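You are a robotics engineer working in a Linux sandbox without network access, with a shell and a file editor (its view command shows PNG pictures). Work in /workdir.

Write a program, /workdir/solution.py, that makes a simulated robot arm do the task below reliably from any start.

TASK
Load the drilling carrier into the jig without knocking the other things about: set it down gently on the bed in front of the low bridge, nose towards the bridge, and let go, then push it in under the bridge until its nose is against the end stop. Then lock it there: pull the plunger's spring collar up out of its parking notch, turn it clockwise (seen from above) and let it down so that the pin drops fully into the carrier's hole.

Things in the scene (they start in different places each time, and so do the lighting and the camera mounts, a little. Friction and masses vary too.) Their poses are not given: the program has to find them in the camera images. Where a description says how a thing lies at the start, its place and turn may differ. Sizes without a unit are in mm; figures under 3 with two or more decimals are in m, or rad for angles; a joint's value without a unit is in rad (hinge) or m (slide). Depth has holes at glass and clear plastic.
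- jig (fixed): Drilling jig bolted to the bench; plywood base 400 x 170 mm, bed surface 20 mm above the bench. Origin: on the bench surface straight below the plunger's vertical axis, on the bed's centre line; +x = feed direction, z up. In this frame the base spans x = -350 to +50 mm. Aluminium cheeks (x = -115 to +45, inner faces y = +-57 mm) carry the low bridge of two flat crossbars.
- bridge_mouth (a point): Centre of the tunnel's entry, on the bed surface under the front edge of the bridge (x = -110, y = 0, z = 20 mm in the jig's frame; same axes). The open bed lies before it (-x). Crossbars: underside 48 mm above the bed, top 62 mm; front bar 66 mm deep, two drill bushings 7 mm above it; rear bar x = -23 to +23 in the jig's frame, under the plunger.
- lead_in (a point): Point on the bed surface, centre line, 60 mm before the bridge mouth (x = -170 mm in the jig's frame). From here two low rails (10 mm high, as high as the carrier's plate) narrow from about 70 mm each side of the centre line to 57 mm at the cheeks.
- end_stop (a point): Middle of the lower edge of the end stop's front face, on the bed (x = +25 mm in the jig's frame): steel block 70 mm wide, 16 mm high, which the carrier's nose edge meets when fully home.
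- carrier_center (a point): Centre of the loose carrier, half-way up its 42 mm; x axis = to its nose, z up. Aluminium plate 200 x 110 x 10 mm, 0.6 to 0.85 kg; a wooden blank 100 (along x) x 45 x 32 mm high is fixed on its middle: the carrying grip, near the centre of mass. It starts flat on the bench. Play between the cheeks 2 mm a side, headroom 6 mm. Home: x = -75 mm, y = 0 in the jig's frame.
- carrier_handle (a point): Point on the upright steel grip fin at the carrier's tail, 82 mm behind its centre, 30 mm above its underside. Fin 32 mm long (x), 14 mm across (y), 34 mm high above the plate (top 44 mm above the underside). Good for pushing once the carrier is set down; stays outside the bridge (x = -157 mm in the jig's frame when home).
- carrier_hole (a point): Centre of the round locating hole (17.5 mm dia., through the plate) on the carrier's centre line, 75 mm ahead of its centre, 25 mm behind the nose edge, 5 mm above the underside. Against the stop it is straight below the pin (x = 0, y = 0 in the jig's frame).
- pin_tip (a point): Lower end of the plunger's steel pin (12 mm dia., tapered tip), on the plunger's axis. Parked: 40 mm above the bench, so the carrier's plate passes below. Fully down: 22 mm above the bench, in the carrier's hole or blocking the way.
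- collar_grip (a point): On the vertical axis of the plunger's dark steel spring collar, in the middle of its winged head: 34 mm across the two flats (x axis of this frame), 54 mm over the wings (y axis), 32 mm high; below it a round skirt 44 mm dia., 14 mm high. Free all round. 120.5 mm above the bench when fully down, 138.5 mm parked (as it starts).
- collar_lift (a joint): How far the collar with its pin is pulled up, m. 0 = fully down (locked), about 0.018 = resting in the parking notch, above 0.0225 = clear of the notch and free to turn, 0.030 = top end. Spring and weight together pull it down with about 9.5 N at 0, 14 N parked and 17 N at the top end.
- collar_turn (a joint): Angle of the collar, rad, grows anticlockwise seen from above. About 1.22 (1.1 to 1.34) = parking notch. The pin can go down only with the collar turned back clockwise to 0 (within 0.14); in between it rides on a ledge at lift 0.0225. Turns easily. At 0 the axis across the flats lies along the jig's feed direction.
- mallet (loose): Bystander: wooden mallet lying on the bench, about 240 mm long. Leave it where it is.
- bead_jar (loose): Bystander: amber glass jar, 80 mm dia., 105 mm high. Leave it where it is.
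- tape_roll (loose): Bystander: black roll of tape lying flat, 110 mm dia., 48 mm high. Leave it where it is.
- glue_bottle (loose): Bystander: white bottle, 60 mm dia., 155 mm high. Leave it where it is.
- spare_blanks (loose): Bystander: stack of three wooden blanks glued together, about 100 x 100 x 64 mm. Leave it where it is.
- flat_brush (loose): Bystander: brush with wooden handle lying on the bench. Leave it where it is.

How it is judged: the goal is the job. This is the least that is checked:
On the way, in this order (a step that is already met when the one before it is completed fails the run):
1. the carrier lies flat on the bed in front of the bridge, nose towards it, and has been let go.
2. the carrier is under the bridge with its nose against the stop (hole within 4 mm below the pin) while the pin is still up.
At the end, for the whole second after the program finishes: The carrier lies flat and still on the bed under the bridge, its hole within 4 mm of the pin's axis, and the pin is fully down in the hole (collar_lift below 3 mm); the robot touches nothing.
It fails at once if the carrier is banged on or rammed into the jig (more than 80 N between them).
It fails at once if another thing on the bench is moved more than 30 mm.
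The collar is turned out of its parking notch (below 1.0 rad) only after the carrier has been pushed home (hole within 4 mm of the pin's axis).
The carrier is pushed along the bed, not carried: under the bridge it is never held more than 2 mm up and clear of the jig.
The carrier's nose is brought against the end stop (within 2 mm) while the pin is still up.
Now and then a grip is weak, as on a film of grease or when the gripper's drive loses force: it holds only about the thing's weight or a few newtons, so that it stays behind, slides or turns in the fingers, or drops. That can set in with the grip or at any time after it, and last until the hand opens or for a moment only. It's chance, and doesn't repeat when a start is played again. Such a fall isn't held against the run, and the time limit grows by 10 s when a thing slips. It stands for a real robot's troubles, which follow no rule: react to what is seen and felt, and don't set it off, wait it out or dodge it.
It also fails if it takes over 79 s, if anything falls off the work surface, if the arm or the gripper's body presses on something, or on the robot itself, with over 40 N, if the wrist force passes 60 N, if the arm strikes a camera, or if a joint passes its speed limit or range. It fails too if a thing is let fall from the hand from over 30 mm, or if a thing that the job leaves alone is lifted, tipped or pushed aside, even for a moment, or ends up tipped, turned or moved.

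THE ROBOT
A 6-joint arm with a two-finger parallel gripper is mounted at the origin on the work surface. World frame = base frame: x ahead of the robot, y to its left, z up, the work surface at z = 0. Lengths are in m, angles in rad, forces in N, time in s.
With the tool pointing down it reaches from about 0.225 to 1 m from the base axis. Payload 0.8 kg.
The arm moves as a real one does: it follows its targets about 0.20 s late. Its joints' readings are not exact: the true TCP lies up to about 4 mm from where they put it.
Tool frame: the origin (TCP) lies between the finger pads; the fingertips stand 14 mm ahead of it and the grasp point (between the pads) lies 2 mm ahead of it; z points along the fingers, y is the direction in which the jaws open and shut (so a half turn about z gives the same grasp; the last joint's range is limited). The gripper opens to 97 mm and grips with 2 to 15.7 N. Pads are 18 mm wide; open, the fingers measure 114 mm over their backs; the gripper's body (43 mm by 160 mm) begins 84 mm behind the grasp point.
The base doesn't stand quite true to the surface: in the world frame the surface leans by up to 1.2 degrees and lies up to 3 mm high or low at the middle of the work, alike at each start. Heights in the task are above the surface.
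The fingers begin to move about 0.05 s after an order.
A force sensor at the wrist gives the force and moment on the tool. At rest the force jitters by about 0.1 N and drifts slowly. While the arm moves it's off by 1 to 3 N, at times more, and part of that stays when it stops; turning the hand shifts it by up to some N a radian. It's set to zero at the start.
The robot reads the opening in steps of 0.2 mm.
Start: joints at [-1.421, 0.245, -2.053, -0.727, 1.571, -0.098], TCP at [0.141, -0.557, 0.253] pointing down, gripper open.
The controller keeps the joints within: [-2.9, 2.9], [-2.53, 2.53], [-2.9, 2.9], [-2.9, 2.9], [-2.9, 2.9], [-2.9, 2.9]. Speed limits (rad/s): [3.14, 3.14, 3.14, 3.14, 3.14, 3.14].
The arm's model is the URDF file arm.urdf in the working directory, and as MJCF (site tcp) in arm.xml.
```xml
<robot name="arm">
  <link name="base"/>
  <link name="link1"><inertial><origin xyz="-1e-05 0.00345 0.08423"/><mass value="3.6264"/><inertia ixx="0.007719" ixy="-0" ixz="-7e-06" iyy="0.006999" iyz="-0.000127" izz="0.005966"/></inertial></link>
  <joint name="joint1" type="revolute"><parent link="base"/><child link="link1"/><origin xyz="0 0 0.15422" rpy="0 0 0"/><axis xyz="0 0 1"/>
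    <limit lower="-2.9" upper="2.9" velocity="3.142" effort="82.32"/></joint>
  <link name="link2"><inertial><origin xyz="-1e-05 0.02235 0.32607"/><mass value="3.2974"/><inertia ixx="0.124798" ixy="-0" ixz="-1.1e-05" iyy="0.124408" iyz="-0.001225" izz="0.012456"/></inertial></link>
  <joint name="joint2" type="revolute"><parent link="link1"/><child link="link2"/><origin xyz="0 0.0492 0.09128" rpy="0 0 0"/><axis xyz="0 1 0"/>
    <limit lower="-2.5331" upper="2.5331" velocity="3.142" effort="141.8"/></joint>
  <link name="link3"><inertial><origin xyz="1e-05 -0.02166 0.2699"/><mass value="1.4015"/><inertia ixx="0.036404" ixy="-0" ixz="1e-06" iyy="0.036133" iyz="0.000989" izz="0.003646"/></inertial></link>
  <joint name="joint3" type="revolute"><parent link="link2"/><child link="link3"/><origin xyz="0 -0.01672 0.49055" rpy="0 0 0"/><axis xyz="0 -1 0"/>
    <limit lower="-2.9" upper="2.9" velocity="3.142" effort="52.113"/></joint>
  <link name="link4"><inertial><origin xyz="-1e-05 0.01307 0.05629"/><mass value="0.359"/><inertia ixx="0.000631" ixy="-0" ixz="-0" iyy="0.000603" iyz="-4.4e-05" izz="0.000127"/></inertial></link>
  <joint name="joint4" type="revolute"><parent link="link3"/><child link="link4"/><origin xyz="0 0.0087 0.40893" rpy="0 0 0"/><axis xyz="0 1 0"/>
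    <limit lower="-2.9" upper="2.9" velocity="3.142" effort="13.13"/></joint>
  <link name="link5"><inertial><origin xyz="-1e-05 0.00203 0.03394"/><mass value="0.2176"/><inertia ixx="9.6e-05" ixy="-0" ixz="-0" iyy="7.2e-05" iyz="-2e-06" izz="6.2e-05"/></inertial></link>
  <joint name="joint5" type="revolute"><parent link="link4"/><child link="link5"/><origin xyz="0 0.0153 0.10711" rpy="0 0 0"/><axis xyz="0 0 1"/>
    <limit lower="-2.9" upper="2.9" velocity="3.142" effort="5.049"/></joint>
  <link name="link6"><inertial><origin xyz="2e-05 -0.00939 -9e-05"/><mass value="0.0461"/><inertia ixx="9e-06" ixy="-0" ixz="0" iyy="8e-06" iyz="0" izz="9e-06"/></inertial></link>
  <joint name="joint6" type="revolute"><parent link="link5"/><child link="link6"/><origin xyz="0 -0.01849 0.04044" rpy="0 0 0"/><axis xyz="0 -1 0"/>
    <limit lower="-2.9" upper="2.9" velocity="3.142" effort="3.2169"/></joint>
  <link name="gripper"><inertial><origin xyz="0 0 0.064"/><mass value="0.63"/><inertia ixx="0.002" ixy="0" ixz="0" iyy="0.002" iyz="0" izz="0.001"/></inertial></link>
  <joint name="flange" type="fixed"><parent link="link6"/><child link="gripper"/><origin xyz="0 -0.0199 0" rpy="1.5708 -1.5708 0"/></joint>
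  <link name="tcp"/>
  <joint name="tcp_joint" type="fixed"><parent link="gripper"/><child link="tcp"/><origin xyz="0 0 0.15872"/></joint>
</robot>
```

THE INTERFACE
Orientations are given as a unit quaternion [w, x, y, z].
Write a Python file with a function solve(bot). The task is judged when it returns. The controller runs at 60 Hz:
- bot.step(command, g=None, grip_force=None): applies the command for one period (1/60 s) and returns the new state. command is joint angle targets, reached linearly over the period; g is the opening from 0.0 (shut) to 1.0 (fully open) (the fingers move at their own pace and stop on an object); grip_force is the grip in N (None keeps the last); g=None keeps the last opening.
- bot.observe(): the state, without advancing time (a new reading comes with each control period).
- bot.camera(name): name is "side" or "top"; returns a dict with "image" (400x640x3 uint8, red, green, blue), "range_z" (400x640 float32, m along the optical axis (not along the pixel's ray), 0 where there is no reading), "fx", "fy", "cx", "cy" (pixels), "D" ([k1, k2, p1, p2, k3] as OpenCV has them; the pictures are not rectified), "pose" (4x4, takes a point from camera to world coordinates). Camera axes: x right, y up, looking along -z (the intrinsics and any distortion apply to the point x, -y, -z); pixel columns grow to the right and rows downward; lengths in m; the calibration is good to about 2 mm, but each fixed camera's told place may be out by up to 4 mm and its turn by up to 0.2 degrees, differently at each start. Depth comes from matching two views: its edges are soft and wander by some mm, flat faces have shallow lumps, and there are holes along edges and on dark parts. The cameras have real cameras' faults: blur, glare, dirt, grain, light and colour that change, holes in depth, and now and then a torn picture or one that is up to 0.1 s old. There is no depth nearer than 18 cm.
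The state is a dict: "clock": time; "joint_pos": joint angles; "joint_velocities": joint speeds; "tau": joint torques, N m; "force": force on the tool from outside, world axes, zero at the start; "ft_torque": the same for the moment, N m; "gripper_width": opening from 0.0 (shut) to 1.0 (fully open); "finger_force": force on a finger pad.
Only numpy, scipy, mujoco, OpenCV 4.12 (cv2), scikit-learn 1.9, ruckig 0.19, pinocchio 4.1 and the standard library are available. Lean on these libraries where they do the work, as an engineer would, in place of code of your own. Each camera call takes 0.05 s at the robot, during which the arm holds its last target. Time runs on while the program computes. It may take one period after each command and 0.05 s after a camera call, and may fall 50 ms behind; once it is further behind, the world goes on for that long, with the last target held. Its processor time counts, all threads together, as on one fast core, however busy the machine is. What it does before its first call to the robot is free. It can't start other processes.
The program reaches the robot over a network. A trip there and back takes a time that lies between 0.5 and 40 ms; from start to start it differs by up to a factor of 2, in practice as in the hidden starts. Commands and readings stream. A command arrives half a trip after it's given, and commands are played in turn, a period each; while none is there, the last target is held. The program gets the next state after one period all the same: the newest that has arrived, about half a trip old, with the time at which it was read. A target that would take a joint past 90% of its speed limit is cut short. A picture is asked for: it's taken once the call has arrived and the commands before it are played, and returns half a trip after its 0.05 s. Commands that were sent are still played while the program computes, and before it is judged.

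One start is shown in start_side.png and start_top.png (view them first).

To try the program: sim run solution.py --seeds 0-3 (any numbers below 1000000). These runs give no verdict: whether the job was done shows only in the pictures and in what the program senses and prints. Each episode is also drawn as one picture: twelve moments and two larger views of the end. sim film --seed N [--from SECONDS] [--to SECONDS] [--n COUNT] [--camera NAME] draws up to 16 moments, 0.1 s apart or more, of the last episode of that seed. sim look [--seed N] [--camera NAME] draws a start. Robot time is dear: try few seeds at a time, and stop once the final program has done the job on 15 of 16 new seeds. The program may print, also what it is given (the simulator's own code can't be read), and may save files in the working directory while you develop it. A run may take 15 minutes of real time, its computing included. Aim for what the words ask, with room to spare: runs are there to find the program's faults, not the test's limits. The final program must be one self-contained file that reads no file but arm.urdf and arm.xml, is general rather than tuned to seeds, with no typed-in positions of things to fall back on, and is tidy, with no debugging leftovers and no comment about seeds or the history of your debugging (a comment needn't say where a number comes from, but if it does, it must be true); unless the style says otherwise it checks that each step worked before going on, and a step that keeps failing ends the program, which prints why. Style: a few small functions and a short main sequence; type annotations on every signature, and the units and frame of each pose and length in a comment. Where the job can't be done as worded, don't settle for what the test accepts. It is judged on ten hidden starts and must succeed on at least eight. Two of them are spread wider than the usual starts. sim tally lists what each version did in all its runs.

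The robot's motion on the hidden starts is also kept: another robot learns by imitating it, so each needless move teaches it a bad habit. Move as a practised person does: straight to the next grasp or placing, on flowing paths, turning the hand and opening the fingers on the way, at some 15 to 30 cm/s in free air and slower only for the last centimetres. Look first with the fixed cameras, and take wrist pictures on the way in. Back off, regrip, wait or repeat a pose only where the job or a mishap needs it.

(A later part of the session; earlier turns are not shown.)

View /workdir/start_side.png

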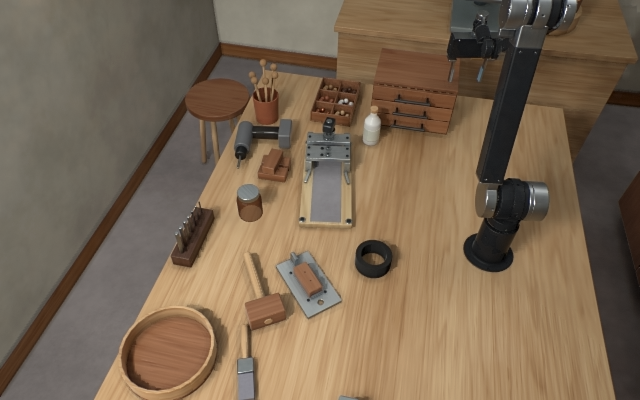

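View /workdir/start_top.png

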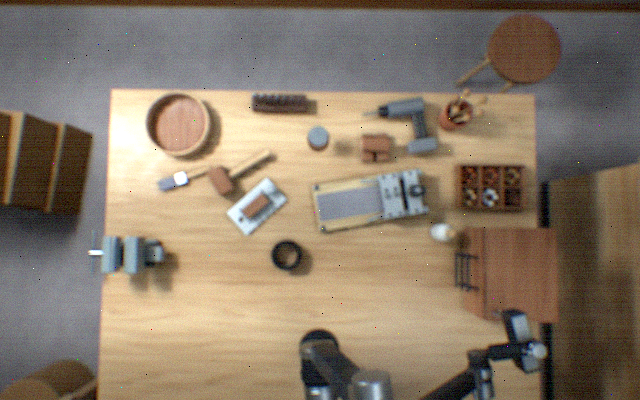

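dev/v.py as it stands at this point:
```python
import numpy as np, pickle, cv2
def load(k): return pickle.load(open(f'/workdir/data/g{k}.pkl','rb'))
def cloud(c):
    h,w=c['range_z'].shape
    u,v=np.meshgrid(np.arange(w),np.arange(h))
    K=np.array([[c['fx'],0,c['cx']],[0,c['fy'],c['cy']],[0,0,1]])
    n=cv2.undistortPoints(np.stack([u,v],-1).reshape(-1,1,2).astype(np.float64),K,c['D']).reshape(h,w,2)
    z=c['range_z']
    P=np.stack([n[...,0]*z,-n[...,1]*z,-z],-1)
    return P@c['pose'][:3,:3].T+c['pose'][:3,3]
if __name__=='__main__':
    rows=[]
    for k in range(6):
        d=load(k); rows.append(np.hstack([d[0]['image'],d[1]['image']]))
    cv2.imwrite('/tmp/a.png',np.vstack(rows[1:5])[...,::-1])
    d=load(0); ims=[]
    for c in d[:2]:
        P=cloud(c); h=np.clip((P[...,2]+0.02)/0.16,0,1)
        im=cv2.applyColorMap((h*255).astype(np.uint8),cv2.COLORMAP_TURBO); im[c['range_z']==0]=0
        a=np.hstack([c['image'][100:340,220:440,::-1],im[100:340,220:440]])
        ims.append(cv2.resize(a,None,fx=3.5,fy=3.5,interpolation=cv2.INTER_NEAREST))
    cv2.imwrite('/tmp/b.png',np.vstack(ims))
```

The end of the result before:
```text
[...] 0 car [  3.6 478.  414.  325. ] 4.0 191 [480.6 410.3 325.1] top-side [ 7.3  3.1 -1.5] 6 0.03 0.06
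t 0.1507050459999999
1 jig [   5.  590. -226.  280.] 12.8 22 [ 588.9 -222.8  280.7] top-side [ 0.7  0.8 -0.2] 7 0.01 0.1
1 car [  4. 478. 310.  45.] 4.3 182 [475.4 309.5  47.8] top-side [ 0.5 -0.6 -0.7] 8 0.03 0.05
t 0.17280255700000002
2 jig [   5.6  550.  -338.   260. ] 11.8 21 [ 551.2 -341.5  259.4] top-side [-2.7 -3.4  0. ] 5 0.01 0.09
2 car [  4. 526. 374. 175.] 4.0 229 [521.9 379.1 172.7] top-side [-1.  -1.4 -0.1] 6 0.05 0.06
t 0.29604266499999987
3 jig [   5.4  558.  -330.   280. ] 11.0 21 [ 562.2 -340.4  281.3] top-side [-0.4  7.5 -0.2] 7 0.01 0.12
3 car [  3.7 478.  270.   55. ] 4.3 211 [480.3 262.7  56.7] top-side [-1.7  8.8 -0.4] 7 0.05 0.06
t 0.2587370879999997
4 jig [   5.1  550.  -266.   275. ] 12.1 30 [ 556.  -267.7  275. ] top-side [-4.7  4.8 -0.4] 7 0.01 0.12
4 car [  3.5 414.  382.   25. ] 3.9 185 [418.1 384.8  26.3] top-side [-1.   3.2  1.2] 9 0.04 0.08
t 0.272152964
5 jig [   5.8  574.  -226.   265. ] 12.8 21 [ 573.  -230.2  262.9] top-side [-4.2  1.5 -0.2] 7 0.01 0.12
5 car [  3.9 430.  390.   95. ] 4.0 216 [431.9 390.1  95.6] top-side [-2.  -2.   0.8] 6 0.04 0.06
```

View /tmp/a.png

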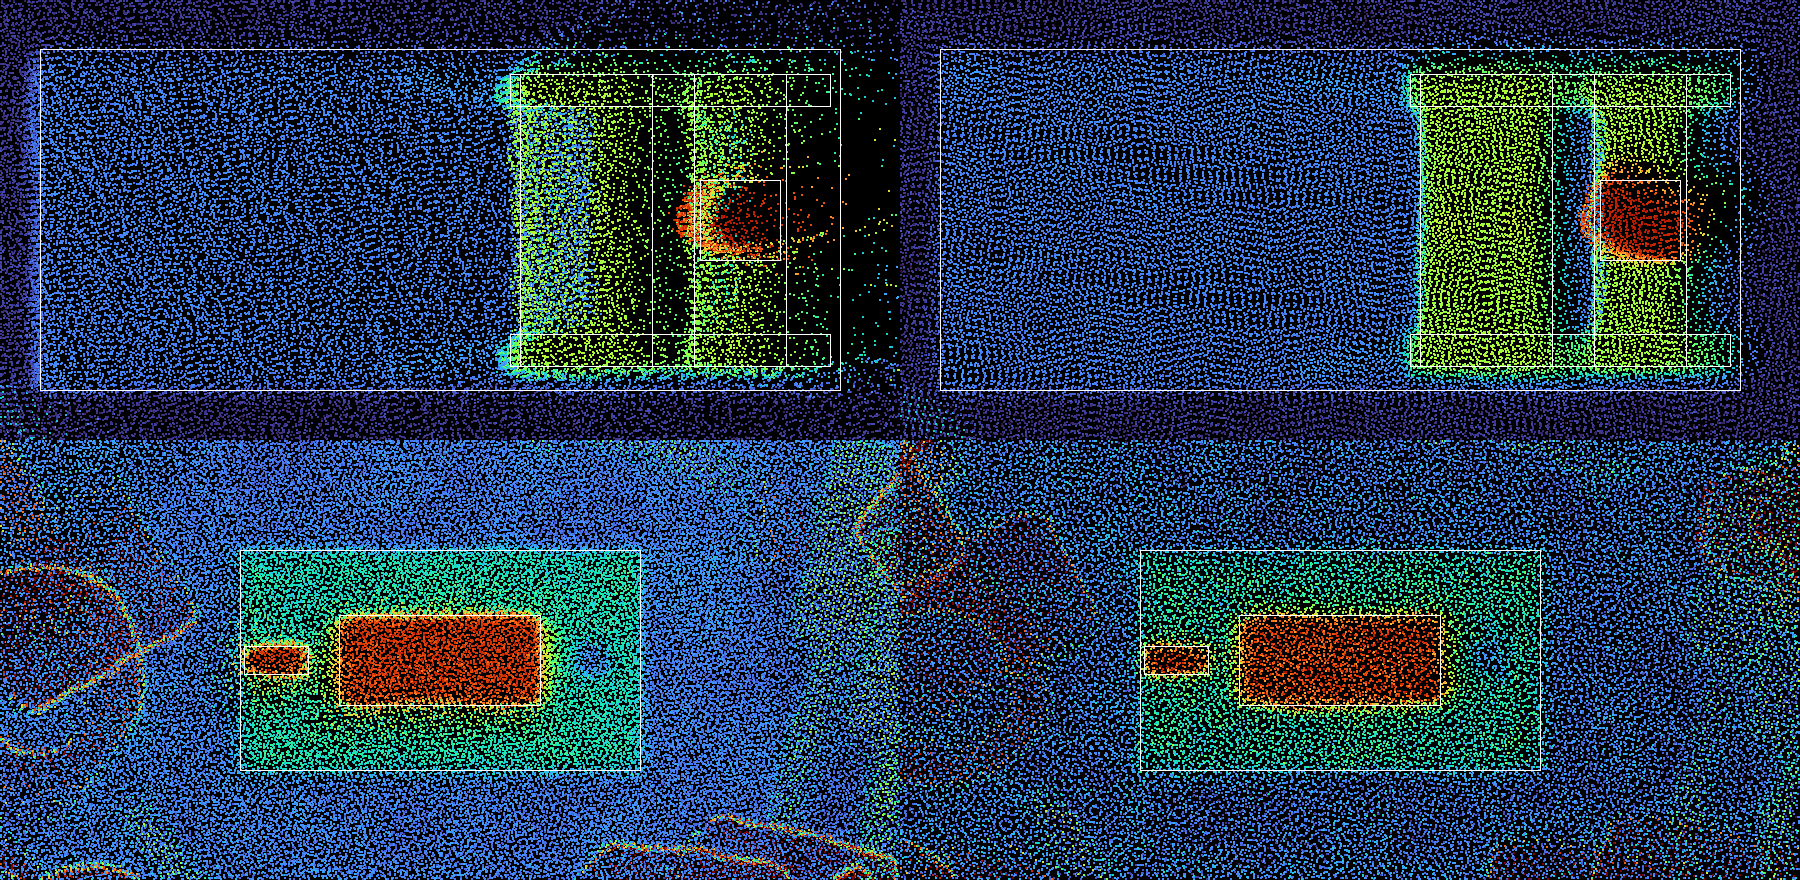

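```bash
cd /workdir; cat > solution.py <<'E'
"""Load the drilling carrier into the jig, push it home and lock it with the plunger.

Units are m, rad, N and s throughout. Frames:
  world    the robot's base frame.
  bench    the world frame levelled onto the measured bench surface (z = 0 on it).
  jig      origin on the bench below the plunger's axis, x = feed direction, z up.
  carrier  origin at the middle of the plate's underside, x to the nose, z up.
A pose is [x, y, z, yaw] in the bench frame. The hand always points straight down; its pose is
that of the TCP, and its jaws move at right angles to its yaw.
"""
from collections import deque
from pathlib import Path
from typing import Any, Callable, NamedTuple

import cv2
import mujoco
import numpy as np
from ruckig import InputParameter, Ruckig, Trajectory
from scipy.optimize import least_squares
from scipy.spatial.transform import Rotation

Array = np.ndarray
DT = 1 / 60  # s, control period
TRIES = 4

# Shapes as boxes [x0, x1, y0, y1, z0, z1], m, in the thing's own frame; the first is the outline.
JIG = np.array([[-0.350, 0.050, -0.085, 0.085, -0.050, 0.020],    # base
                [-0.115, 0.045, 0.057, 0.076, -0.050, 0.068],     # cheeks
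                [-0.115, 0.045, -0.076, -0.057, -0.050, 0.068],
                [-0.110, -0.044, -0.076, 0.076, 0.068, 0.082],    # crossbars
                [-0.023, 0.023, -0.076, 0.076, 0.068, 0.082],
                [-0.023, 0.023, -0.020, 0.020, 0.068, 0.1545]])   # plunger, parked
CARRIER = np.array([[-0.100, 0.100, -0.055, 0.055, -0.050, 0.010],    # plate
                    [-0.050, 0.050, -0.0225, 0.0225, -0.050, 0.042],  # blank
                    [-0.098, -0.066, -0.007, 0.007, -0.050, 0.044]])  # fin

MAP_LOW, MAP_HIGH = np.array([0.1, -0.7]), np.array([1.0, 0.7])  # m, bench frame: searched area
CELL = 0.004  # m, height map resolution

# The hand, m.
FULL_OPENING, FINGERTIP, HALF_PAD = 0.097, 0.014, 0.009
GRIP_FORCE = 15.7  # N
WRIST_RANGE = 2.8  # rad, usable travel of the last joint each way

# The carrier, m, carrier frame.
BLANK_WIDTH, FIN_BACK = 0.045, -0.098
GRASP_X, GRASP_Z = -0.006, 0.034  # TCP on the blank, a little towards the heavy fin

# The jig, m, jig frame.
BED_Z, SET_DOWN_X, HOME_X = 0.020, -0.248, -0.075
HOVER = 0.025  # the carrier's underside above the bed before it is lowered
COLLAR_WIDTH, COLLAR_TOP = 0.034, 0.1365  # the top with the pin fully down
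COLLAR_GRASP_Z = 0.126  # TCP on the flats with the pin fully down, fingertips clear of the skirt
PARKED_LIFT, LEDGE_LIFT, FREE_LIFT = 0.018, 0.0225, 0.0265
PARKED_TURN = 1.22  # rad


class Failure(Exception):
    """A step that can't be made to work."""


# ---------------------------------------------------------------- geometry

def spin(yaw: float) -> Array:
    """Rotation matrix for a turn of yaw rad about z."""
    c, s = np.cos(yaw), np.sin(yaw)
    return np.array([[c, -s, 0.0], [s, c, 0.0], [0.0, 0.0, 1.0]])


def shifted(pose: Array, x: float = 0.0, y: float = 0.0, z: float = 0.0, yaw: float = 0.0) -> Array:
    """The pose moved by x, y, z (m, along its own axes) and then turned by yaw (rad)."""
    return pose + np.append(spin(pose[3]) @ [x, y, z], yaw)


def local(points: Array, pose: Array) -> Array:
    """Bench-frame points (m) in the frame of the pose."""
    return (points - pose[:3]) @ spin(pose[3])


def wrap(angle: float, period: float = 2 * np.pi) -> float:
    """The angle (rad) brought into +-period / 2."""
    return (angle + period / 2) % period - period / 2


def over_outline(points: Array, boxes: Array, margin: float) -> Array:
    """Which points (m, the shape's frame) lie within margin (m) of its outline, seen from above."""
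    x0, x1, _, y1 = boxes[0, :4]
    return (points[:, 0] > x0 - margin) & (points[:, 0] < x1 + margin) & (abs(points[:, 1]) < y1 + margin)


def top_of(boxes: Array, xy: Array) -> Array:
    """Height (m) of the shape at each xy (m, its own frame); 0 beside it."""
    inside = ((xy[:, None] >= boxes[:, [0, 2]]) & (xy[:, None] <= boxes[:, [1, 3]])).all(axis=2)
    return (inside * boxes[:, 5]).max(axis=1)


def surface_distance(boxes: Array, points: Array) -> Array:
    """Signed distance (m) from points (m, the shape's frame) to the shape."""
    dx, dy, dz = (np.maximum(boxes[:, 2 * i, None] - points[:, i], points[:, i] - boxes[:, 2 * i + 1, None])
                  for i in range(3))
    outside = np.sqrt(np.maximum(dx, 0) ** 2 + np.maximum(dy, 0) ** 2 + np.maximum(dz, 0) ** 2)
    return (outside + np.minimum(np.maximum(np.maximum(dx, dy), dz), 0)).min(axis=0)


# ---------------------------------------------------------------- seeing

def scan(bot: Any, camera: str, frames: int) -> Array:
    """Points over the work area (m, world frame as this camera has it), averaged over frames."""
    shots = [bot.camera(camera) for _ in range(frames)]
    shot, depths = shots[-1], np.stack([s["range_z"] for s in shots])
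    count = (depths > 0).sum(axis=0)
    depth = depths.sum(axis=0) / np.maximum(count, 1)
    v, u = np.nonzero((count > 0) & (depths.max(axis=0) - depth < 0.015))
    x, y = (u - shot["cx"]) / shot["fx"], (v - shot["cy"]) / shot["fy"]
    rays = cv2.undistortPoints(np.c_[x, y][:, None], np.eye(3), np.asarray(shot["D"]))[:, 0]
    points = np.c_[rays[:, 0], -rays[:, 1], -np.ones(len(rays))] * depth[v, u, None]
    points = points @ shot["pose"][:3, :3].T + shot["pose"][:3, 3]
    return points[((points > [*MAP_LOW, -0.04]) & (points < [*MAP_HIGH, 0.2])).all(axis=1)]


def bench_plane(points: Array) -> Array:
    """[a, b, c] of the bench surface z = a x + b y + c (m, world frame)."""
    sample = points[::7]
    terms, plane = np.c_[sample[:, :2], np.ones(len(sample))], np.zeros(3)
    for band in (0.025, 0.012, 0.008, 0.006, 0.006):
        flat = abs(sample[:, 2] - terms @ plane) < band
        plane = np.linalg.lstsq(terms[flat], sample[flat, 2], rcond=None)[0]
    return plane


def bench_axes(plane: Array) -> Array:
    """Rotation matrix from the bench frame to the world frame."""
    return Rotation.from_rotvec([plane[1], -plane[0], 0.0]).as_matrix()


def levelled(points: Array, plane: Array) -> Array:
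    """World-frame points (m) in the bench frame of the plane."""
    return (points - [0.0, 0.0, plane[2]]) @ bench_axes(plane)


def height_map(points: Array) -> Array:
    """Highest point (m, bench frame) in each cell, with pinholes filled; -1 where unseen."""
    shape = np.rint((MAP_HIGH - MAP_LOW) / CELL).astype(int)
    cells = np.clip(((points[:, :2] - MAP_LOW) / CELL).astype(int), 0, shape - 1)
    heights = np.full(shape, -1.0, np.float32)
    np.maximum.at(heights, tuple(cells.T), points[:, 2].astype(np.float32))
    seen = (heights > -1).astype(np.float32)
    share = cv2.blur(seen, (3, 3))
    filled = np.where(share > 0.2, cv2.blur(heights * seen, (3, 3)) / np.maximum(share, 0.1), -1)
    return np.where(seen > 0, heights, filled).astype(np.float32)


def search(heights: Array, boxes: Array, pitch: float, where: Array) -> tuple[Array, float]:
    """Coarse pose of a shape lying on the bench, and its mean height mismatch (m).

    The shape is sampled every pitch (m); where marks the cells that may hold its origin.
    """
    x0, x1, _, y1 = boxes[0, :4]
    rows = int((y1 + 0.015) / pitch)
    xy = np.stack(np.meshgrid(np.arange(x0 - 0.012, x1 + 0.015, pitch),
                              np.arange(-rows, rows + 1) * pitch), axis=-1).reshape(-1, 2)
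    expected = top_of(boxes, xy).astype(np.float32)
    cells = np.argwhere(cv2.erode(where.astype(np.uint8), np.ones((3, 3), np.uint8))[::2, ::2]) * 2
    best, lowest = np.zeros(4), np.inf
    if len(cells) == 0:
        return best, lowest
    border = int(np.linalg.norm(xy, axis=1).max() / CELL) + 2
    padded = np.pad(heights, border, constant_values=-1)
    strides = [padded.shape[1], 1]
    for yaw in np.radians(np.arange(0, 360, 5)):
        offsets = np.rint(xy @ spin(yaw)[:2, :2].T / CELL).astype(int) @ strides
        found = padded.ravel()[((cells + border) @ strides)[:, None] + offsets]
        mismatch = np.minimum(abs(found - expected), 0.02).mean(axis=1)
        if mismatch.min() < lowest:
            lowest = mismatch.min()
            best = np.array([*(MAP_LOW + (cells[mismatch.argmin()] + 0.5) * CELL), 0.0, yaw])
    return best, lowest


def fit_on_bench(points: Array, boxes: Array, guess: Array) -> Array:
    """Pose of a shape standing on the bench, refined on bench-frame points (m)."""
    near = points[over_outline(local(points, guess), boxes, 0.02)]

    def misfit(p: Array) -> Array:
        return np.minimum(surface_distance(boxes, local(near, np.insert(p, 2, 0.0))), near[:, 2])

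    fit = least_squares(misfit, guess[[0, 1, 3]], loss="cauchy", f_scale=0.004, x_scale=[1, 1, 10],
                        ftol=1e-4, max_nfev=12)
    return np.insert(fit.x, 2, 0.0)


def fit_carrier(points: Array, guess: Array) -> tuple[Array, float, float]:
    """Pose of a carrier that may be raised or tilted, its tilt (rad) and the share of points that fit."""
    near = local(points, guess)
    near = near[over_outline(near, CARRIER, 0.0) & (near[:, 2] > -0.02) & (near[:, 2] < 0.06)]
    if len(near) < 300:
        return guess, 0.0, 0.0

    def misfit(p: Array) -> Array:
        return surface_distance(CARRIER, (near - p[:3]) @ Rotation.from_rotvec(p[3:]).as_matrix())

    fit = least_squares(misfit, np.zeros(6), loss="cauchy", f_scale=0.004, x_scale=[1, 1, 1, 15, 10, 10],
                        ftol=1e-3, max_nfev=15)
    return shifted(guess, *fit.x[:3], fit.x[5]), np.hypot(*fit.x[3:5]), np.mean(abs(fit.fun) < 0.007)


def fin_first(points: Array, carrier: Array) -> Array:
    """The carrier's pose, turned round if the fin shows at the end taken for the nose."""
    p = local(points, carrier)
    raised = (abs(p[:, 1]) < 0.012) & (abs(abs(p[:, 0]) - 0.082) < 0.018) & (abs(p[:, 2] - 0.04) < 0.015)
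    return shifted(carrier, yaw=np.pi) if np.sign(p[raised, 0]).sum() > 0 else carrier


class Scene:
    """What the two fixed cameras show, brought into agreement on the bench and the jig."""

    def __init__(self, bot: Any) -> None:
        self.bot = bot
        clouds = {camera: scan(bot, camera, 2) for camera in ("side", "top")}
        self.planes = {camera: bench_plane(cloud) for camera, cloud in clouds.items()}
        self.plane = np.mean(list(self.planes.values()), axis=0)
        clouds = {camera: levelled(cloud, self.planes[camera]) for camera, cloud in clouds.items()}
        heights = height_map(np.vstack(list(clouds.values())))
        guess, mismatch = search(heights, JIG, 0.016, abs(heights - JIG[-1, 5]) < 0.015)
        if mismatch > 0.009:
            raise Failure("the jig is not to be seen")
        self.jigs = {camera: fit_on_bench(cloud, JIG, guess) for camera, cloud in clouds.items()}
        self.jig = np.mean(list(self.jigs.values()), axis=0)  # pose
        self.points = np.vstack([self.aligned(camera, cloud) for camera, cloud in clouds.items()])

    def aligned(self, camera: str, points: Array) -> Array:
        """One camera's levelled points (m), moved so that its jig lies on the common one."""
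        return local(points, self.jigs[camera]) @ spin(self.jig[3]).T + self.jig[:3]

    def look(self, camera: str, frames: int = 1) -> Array:
        """Fresh points (m, bench frame)."""
        return self.aligned(camera, levelled(scan(self.bot, camera, frames), self.planes[camera]))

    def find_carrier(self) -> Array:
        """Pose of the carrier lying on the bench."""
        heights = height_map(self.points)
        guess, mismatch = search(heights, CARRIER, 0.01, abs(heights - CARRIER[1, 5]) < 0.01)
        if mismatch > 0.008:
            raise Failure("the carrier is not to be seen")
        return fit_on_bench(self.points, CARRIER, fin_first(self.points, guess))

    def highest_under(self, start: Array, end: Array) -> float:
        """Height (m) of the tallest thing that the carrier passes over between two poses."""
        heights = cv2.medianBlur(height_map(self.points), 3)
        cells = np.argwhere(heights > BED_Z)
        things = np.c_[MAP_LOW + (cells + 0.5) * CELL, heights[tuple(cells.T)]]
        things = things[~over_outline(local(things, start), CARRIER, 0.005)]
        swept = np.any([over_outline(local(things, pose), CARRIER, 0.02)
                        for pose in np.linspace(start, end, 20)], axis=0)
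        return things[swept, 2].max(initial=BED_Z)

    def collar_lift(self) -> float:
        """How far the collar stands above its lowest place (m), as seen now."""
        p = local(self.look("side", 3), self.jig)
        head = p[(np.hypot(p[:, 0], p[:, 1]) < 0.015) & (p[:, 2] > 0.115) & (p[:, 2] < 0.18), 2]
        if len(head) < 8:
            raise Failure("the collar is not to be seen")
        return float(np.median(head)) - COLLAR_TOP


# ---------------------------------------------------------------- moving

class Leg(NamedTuple):
    """A straight stretch of the hand's path."""
    to: Array            # pose
    speed: float = 0.28  # m/s
    blend: float = 0.0   # m before its end at which the next leg sets in


def progress(change: Array, speed: float) -> Array:
    """Jerk-limited share (0 to 1) of a change of pose made after each period, at up to speed (m/s)."""
    length = max(np.linalg.norm(change[:3]), 0.17 * abs(change[3]), 1e-5)  # m; a turn counts as its arc
    request, path = InputParameter(1), Trajectory(1)
    request.target_position = [length]
    request.max_velocity, request.max_acceleration, request.max_jerk = [speed], [0.8], [6.0]
    Ruckig(1).calculate(request, path)
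    return np.array([path.at_time(t)[0][0] for t in np.arange(DT, path.duration + DT, DT)]) / length


def flowing_steps(start: Array, legs: tuple[Leg, ...]) -> Array:
    """Change of pose in each period along the legs, which overlap to round the corners."""
    steps, begin = np.zeros((0, 4)), 0
    for leg in legs:
        change = leg.to - start
        share = progress(change, leg.speed)
        steps = np.pad(steps, ((0, max(0, begin + len(share) - len(steps))), (0, 0)))
        steps[begin:begin + len(share)] += np.outer(np.diff(share, prepend=0.0), change)
        begin += int(np.sum((1 - share) * np.linalg.norm(change[:3]) >= leg.blend))
        start = leg.to
    return steps


class Arm:
    """Cartesian control of the downward-pointing hand, in the bench frame."""

    def __init__(self, bot: Any, model: mujoco.MjModel, plane: Array) -> None:
        self.bot, self.model, self.data = bot, model, mujoco.MjData(model)
        self.axes, self.origin = bench_axes(plane), np.array([0.0, 0.0, plane[2]])
        self.state = bot.observe()
        self.joints = np.array(self.state["joint_pos"])  # rad, as commanded
        position, rotation = self.forward(self.joints)
        self.target = np.append(position, np.arctan2(rotation[1, 0], rotation[0, 0]))  # pose, as commanded
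        self.wrist_zero = self.joints[5] - self.joints[0] + self.target[3]  # rad
        self.opening = FULL_OPENING  # m, as commanded
        self.readings = deque([self.reading()], maxlen=3)
        self.bias = np.zeros(6)
        self.yielding = False  # whether the hand gives way to sideways forces

    def forward(self, joints: Array) -> tuple[Array, Array]:
        """TCP position (m) and rotation matrix in the bench frame."""
        self.data.qpos[:] = joints
        mujoco.mj_kinematics(self.model, self.data)
        site = self.data.site("tcp")
        return (site.xpos - self.origin) @ self.axes, self.axes.T @ site.xmat.reshape(3, 3)

    def inverse(self, pose: Array) -> Array:
        """Joint angles (rad) for a pose close to the commanded one."""
        joints, jacobian = self.joints.copy(), np.zeros((6, 6))
        wanted = spin(pose[3]) @ np.diag([1.0, -1.0, -1.0])
        for _ in range(2):
            position, rotation = self.forward(joints)
            turn = Rotation.from_matrix(wanted @ rotation.T).as_rotvec()
            mujoco.mj_comPos(self.model, self.data)
            mujoco.mj_jacSite(self.model, self.data, jacobian[:3], jacobian[3:], self.model.site("tcp").id)
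            joints += np.linalg.solve(jacobian, np.r_[self.axes @ (pose[:3] - position), self.axes @ turn])
        return np.clip(joints, self.joints - 2.5 * DT, self.joints + 2.5 * DT)

    def wrist_angle(self, pose: Array) -> float:
        """Roughly the last joint's angle (rad) at a pose."""
        return self.wrist_zero + np.arctan2(pose[1], pose[0]) - np.arcsin(0.038 / np.hypot(*pose[:2])) - pose[3]

    def reading(self) -> Array:
        """Raw wrist force (N) and moment (N m), bench axes."""
        return np.r_[self.state["force"] @ self.axes, self.state["ft_torque"] @ self.axes]

    @property
    def wrench(self) -> Array:
        """Smoothed force (N) and moment (N m) on the hand since the last tare, bench axes."""
        return np.mean(self.readings, axis=0) - self.bias

    @property
    def pose(self) -> Array:
        """The hand's measured pose."""
        position, rotation = self.forward(self.state["joint_pos"])
        yaw = np.arctan2(rotation[1, 0], rotation[0, 0])
        return np.append(position, self.target[3] + wrap(yaw - self.target[3]))

    @property
    def width(self) -> float:
        """The measured opening (m)."""
        return self.state["gripper_width"] * FULL_OPENING

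    def tare(self) -> None:
        self.bias = np.mean(self.readings, axis=0)

    def tick(self, step: Array | float = 0.0) -> None:
        """Advance the commanded pose by step for one period."""
        self.target = self.target + step
        if self.yielding:
            side = self.wrench[:2]
            self.target[:2] += 0.0004 * DT * (side - np.clip(side, -2.0, 2.0))
        self.joints = self.inverse(self.target)
        self.state = self.bot.step(self.joints, self.opening / FULL_OPENING, GRIP_FORCE)
        self.readings.append(self.reading())

    def wait(self, seconds: float, until: Callable[[], bool] = lambda: False) -> bool:
        """Hold the commanded pose; True as soon as until() is."""
        for _ in range(round(seconds / DT)):
            if until():
                return True
            self.tick()
        return False

    def move(self, *legs: Leg, until: Callable[[], bool] = lambda: False, settle: float = 0.0) -> bool:
        """Follow the legs, then settle (s); stop where the hand is and return True as soon as until() is."""
        for step in np.vstack([flowing_steps(self.target, legs), np.zeros((round(settle / DT), 4))]):
            self.tick(step)
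            if until():
                return True
        return False

    def grip(self) -> float:
        """Shut the fingers until they stand still; the opening (m) then."""
        self.opening = 0.0
        widths = deque(maxlen=6)
        for _ in range(round(2.5 / DT)):
            self.tick()
            widths.append(self.width)
            if len(widths) == 6 and np.ptp(widths) < 0.0003 and (self.state["finger_force"] > 1 or self.width < 0.002):
                break
        return self.width

    def release(self, opening: float) -> None:
        """Open the fingers to opening (m), waiting only until they are clear."""
        clear = min(self.width + 0.012, opening - 0.002)
        self.opening = opening
        self.wait(1.0, until=lambda: self.width > clear)


# ---------------------------------------------------------------- the job

def plan_grasp(arm: Arm, carrier: Array, jig: Array) -> tuple[Array, float]:
    """The hand's pose on the blank and the turn (rad) to the jig that need the least wrist travel."""
    options = []
    for half_turns in range(-5, 6):
        grasp = shifted(carrier, x=GRASP_X, z=GRASP_Z, yaw=half_turns * np.pi)
        for turn in wrap(jig[3] - carrier[3]) + np.array([-2 * np.pi, 0.0, 2 * np.pi]):
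            placed = np.append(shifted(jig, x=SET_DOWN_X)[:3], grasp[3] + turn)
            if max(abs(arm.wrist_angle(grasp)), abs(arm.wrist_angle(placed))) < WRIST_RANGE:
                travel = (abs(grasp[3] - arm.target[3]) + 2 * abs(turn)
                          + abs(collar_yaw(arm, jig, placed[3], PARKED_TURN) - placed[3]))
                options.append((travel, grasp, turn))
    return min(options, key=lambda option: option[0])[1:]


def collar_yaw(arm: Arm, jig: Array, near: float, turn: float) -> float:
    """Hand yaw (rad) closest to near that grips the flats at turn (rad) and can take them to 0."""
    yaws = jig[3] + turn + np.pi / 2 + np.pi * np.arange(-5, 6)
    usable = [yaw for yaw in yaws
              if all(abs(arm.wrist_angle(np.append(jig[:3], y))) < WRIST_RANGE for y in (yaw, yaw - turn))]
    return min(usable, key=lambda yaw: abs(yaw - near))


def solve(bot: Any) -> None:
    model = MODEL
    scene = Scene(bot)
    jig = scene.jig
    carrier = scene.find_carrier()
    arm = Arm(bot, model, scene.plane)
    mark = getattr(bot, "mark", print)
    grasp, turn = plan_grasp(arm, carrier, jig)
    mark("plan", jig, carrier, grasp, turn, arm.wrist_angle(grasp))
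    arm.opening = 0.075
    arm.move(Leg(shifted(grasp, z=0.11), blend=0.07), Leg(grasp, 0.18), settle=0.2)
    arm.tare()
    mark("at grasp", arm.pose - arm.target, arm.joints)
    mark("grip", arm.grip(), arm.wrench)
    goal = shifted(jig, x=SET_DOWN_X, z=BED_Z); goal[3] = carrier[3] + turn
    top = scene.highest_under(carrier, goal)
    place = shifted(goal, x=GRASP_X, z=GRASP_Z); place[3] = grasp[3] + turn
    h = top + 0.025
    arm.move(Leg(shifted(grasp, z=h), 0.15, 0.025), Leg(shifted(place, z=h - BED_Z), 0.25, 0.03), Leg(shifted(place, z=HOVER), 0.15), settle=0.3)
    mark("hover", top, arm.wrench, arm.pose - arm.target, arm.width)
    seen, tilt, share = fit_carrier(scene.look("side"), shifted(goal, z=HOVER))
    mark("seen", local(seen[:3], goal), seen[3] - goal[3], tilt, share)
    place[:2] += goal[:2] - seen[:2]
    arm.move(Leg(shifted(place, z=0.005), 0.06, 0.002), Leg(shifted(place, z=-0.01), 0.012), until=lambda: arm.wrench[2] > 1)
    mark("touch", arm.pose - place, arm.target - place, arm.wrench)
    arm.wait(0.4)
    mark("touched", arm.pose - place, arm.wrench)
    arm.release(0.07)
    line = np.append(place[:2], [0, jig[3]])
    def on_line(x, z):
        p = shifted(line, x=x - SET_DOWN_X - GRASP_X, z=z); p[3] = place[3]; return p
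    behind = on_line(SET_DOWN_X + FIN_BACK - HALF_PAD - 0.015, 0.056)
    arm.move(Leg(behind, 0.2))
    mark("behind", arm.grip())
    arm.tare()
    home = HOME_X + FIN_BACK - HALF_PAD
    ahead = spin(jig[3])[:, 0]
    arm.move(Leg(on_line(SET_DOWN_X + FIN_BACK, 0.056), 0.04, 0.003), Leg(on_line(home - 0.012, 0.056), 0.1, 0.002), Leg(on_line(home + 0.015, 0.056), 0.012), until=lambda: arm.wrench[:3] @ ahead < -12)
    mark("stop", local(arm.pose[:3], jig), local(arm.target[:3], jig), arm.wrench)
    arm.wait(0.4)
    at = local(arm.pose[:3], jig)
    mark("stopped", at, arm.wrench)
    axis = shifted(jig, x=at[0] - home, y=at[1], z=COLLAR_GRASP_Z + PARKED_LIFT)
    axis[3] = collar_yaw(arm, jig, arm.target[3], PARKED_TURN)
    back = on_line(at[0] - 0.012, 0.056)
    arm.move(Leg(back, 0.1, 0.004), Leg(shifted(back, z=0.05), blend=0.0))
    arm.opening = 0.065
    arm.move(Leg(shifted(back, z=0.145), blend=0.05), Leg(shifted(axis, z=0.057), blend=0.03), Leg(axis, 0.12), settle=0.2)
    arm.tare()
    arm.yielding = True
    mark("collar", arm.grip(), arm.wrench)
    arm.wait(0.5)
    mark("centred", arm.target - axis, arm.wrench)
    arm.move(Leg(shifted(arm.target, z=FREE_LIFT - PARKED_LIFT), 0.03), settle=0.4)
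    mark("lifted", arm.pose - axis, arm.target - axis, arm.wrench)
    arm.move(Leg(shifted(arm.target, yaw=-PARKED_TURN), 0.17), settle=0.3)
    mark("turned", arm.pose - axis, arm.wrench)
    arm.move(Leg(shifted(arm.target, z=-0.022), 0.04, 0.002), Leg(shifted(arm.target, z=-0.032), 0.012), until=lambda: arm.wrench[2] > -2)
    mark("down", arm.pose - axis, arm.wrench)
    arm.wait(0.3)
    arm.yielding = False
    arm.release(0.065)
    arm.move(Leg(shifted(arm.target, z=0.09)), settle=0.3)
    mark("lift", scene.collar_lift())


MODEL = mujoco.MjModel.from_xml_path("arm.xml")
E
cat > dev/log.py <<'E'
import sys, pickle, numpy as np, os, time
sys.path.insert(0,'/workdir')
import solution
np.set_printoptions(precision=4,suppress=True,linewidth=200)
class B:
    def __init__(s,b): s.b=b; s.log=[]; s.shots=[]; s.marks=[]; s.t=0
    def step(s,q,g=None,grip_force=None):
        st=s.b.step(q,g,grip_force); s.log.append((np.array(q),g,st)); s.t=st['clock']; return st
    def observe(s): return s.b.observe()
    def camera(s,n):
        c=s.b.camera(n); s.shots.append((s.t,n,c)); return c
    def mark(s,*a): print(f'{s.t:.2f}',*a); s.marks.append((s.t,a[0]))
def solve(bot):
    b=B(bot)
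    try: solution.solve(b)
    finally:
        k=len([f for f in os.listdir('/workdir/data') if f[0]=='r']); print('log',k)
        pickle.dump((b.log,b.shots,b.marks),open(f'/workdir/data/r{k}.pkl','wb'))
E
cat > dev/off.py <<'E'
import sys,time; sys.path[:0]=['dev','.']
from v import load
from solution import *
np.set_printoptions(precision=4,suppress=True,linewidth=200)
class F:
    def __init__(s,d): s.d={'side':d[0::2]*3,'top':d[1::2]*3}
    def camera(s,n): return s.d[n].pop(0)
    def observe(s): return dict(joint_pos=np.array([-1.4214,.2458,-2.0532,-.7262,1.5708,-.0984]),force=np.zeros(3),ft_torque=np.zeros(3),gripper_width=1)
if __name__=='__main__':
  for k in range(6):
    f=F(load(k)); t=time.process_time(); s=Scene(f); c=s.find_carrier(); t=time.process_time()-t; a=Arm(f,MODEL,s.plane)
    g,turn=plan_grasp(a,c,s.jig); print(round(t,2),s.jig,c,g,turn,a.wrist_angle(g),s.collar_lift(),a.target,a.wrist_angle(a.target))
    for st in flowing_steps(a.target,(Leg(g),)): a.target=a.target+st; a.joints=a.inverse(a.target)
    print(a.joints, fit_carrier(s.look('side'),shifted(c,.004,.005,.003,.02)))
E
python dev/off.py
```

```text
1.43 [ 0.4683 -0.3058  0.      4.5018] [0.4828 0.4118 0.     5.6754] [ 0.4778  0.4153  0.034  -0.6078] -1.173583510088359 1.2632857486584053 0.01736540327730718 [ 0.1385 -0.5589  0.2442 -1.3229] -0.07089414864274368
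[ 0.6264  0.7403 -2.0125 -1.1692  1.57    1.2342] (array([ 0.4822,  0.4125, -0.0006,  5.6903]), np.float64(0.015435370475892973), np.float64(0.9671621154510889))
1.41 [ 0.5891 -0.2216  0.      4.8947] [0.4759 0.3091 0.     7.114 ] [0.4718 0.3047 0.034  0.8309] -2.2193170788703016 -0.3251249889911695 0.015403943218912614 [ 0.139  -0.56    0.2365 -1.3229] -0.07034561869114508
[ 0.4757  0.6731 -2.1998 -1.2892  1.5633 -0.3551] (array([ 0.477 ,  0.3114, -0.0001,  7.1293]), np.float64(0.006025484255047416), np.float64(0.9536297985556822))
1.19 [ 0.5514 -0.3416  0.      4.5316] [0.5213 0.3779 0.     9.2933] [ 0.5272  0.3771  0.034  -0.1315] 1.5215443630953853 0.693790102876521 0.018521652734900168 [ 0.1399 -0.5591  0.2432 -1.323 ] -0.06851429453529989
[ 0.5356  0.749  -1.9744 -1.1446  1.5653  0.6671] (array([ 0.5199,  0.3765, -0.0009,  9.308 ]), np.float64(0.005656132609267286), np.float64(0.9641025641025641))
1.29 [ 0.5622 -0.3354  0.      4.9072] [0.4803 0.2673 0.     7.2723] [0.477  0.2622 0.034  0.9891] -2.3651522321920577 -0.5562614990082752 0.02036879225896221 [ 0.1387 -0.5589  0.2415 -1.323 ] -0.07057304201816939
[ 0.4003  0.6652 -2.2449 -1.3278  1.5671 -0.5888] (array([ 0.481 ,  0.2688, -0.0012,  7.2883]), np.float64(0.002930074574071749), np.float64(0.9467649467649467))
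1.14 [ 0.5539 -0.264   0.      4.7979] [0.4176 0.3866 0.     6.7486] [0.4123 0.384  0.034  0.4654] -1.9506251412025675 0.2170096366358345 0.015857660694844733 [ 0.1392 -0.559   0.2459 -1.323 ] -0.06979559160310633
[ 0.6504  0.6888 -2.1964 -1.3037  1.5684  0.185 ] (array([0.4188, 0.3885, 0.0001, 6.7546]), np.float64(0.004728932412447353), np.float64(0.9541221110727838))
1.08 [ 0.5718 -0.2283  0.      4.5896] [0.4308 0.39   0.     1.6709] [ 0.4314  0.384   0.034  -1.4707] 2.918688597748048 2.1323064579232716 0.017383566456678656 [ 0.1389 -0.5591  0.245  -1.323 ] -0.07035797231319663
[ 0.6302  0.6976 -2.1592 -1.2741  1.5688  2.101 ] (array([ 0.4295,  0.3913, -0.0006,  1.681 ]), np.float64(0.009496726787307253), np.float64(0.9650205761316872))
```

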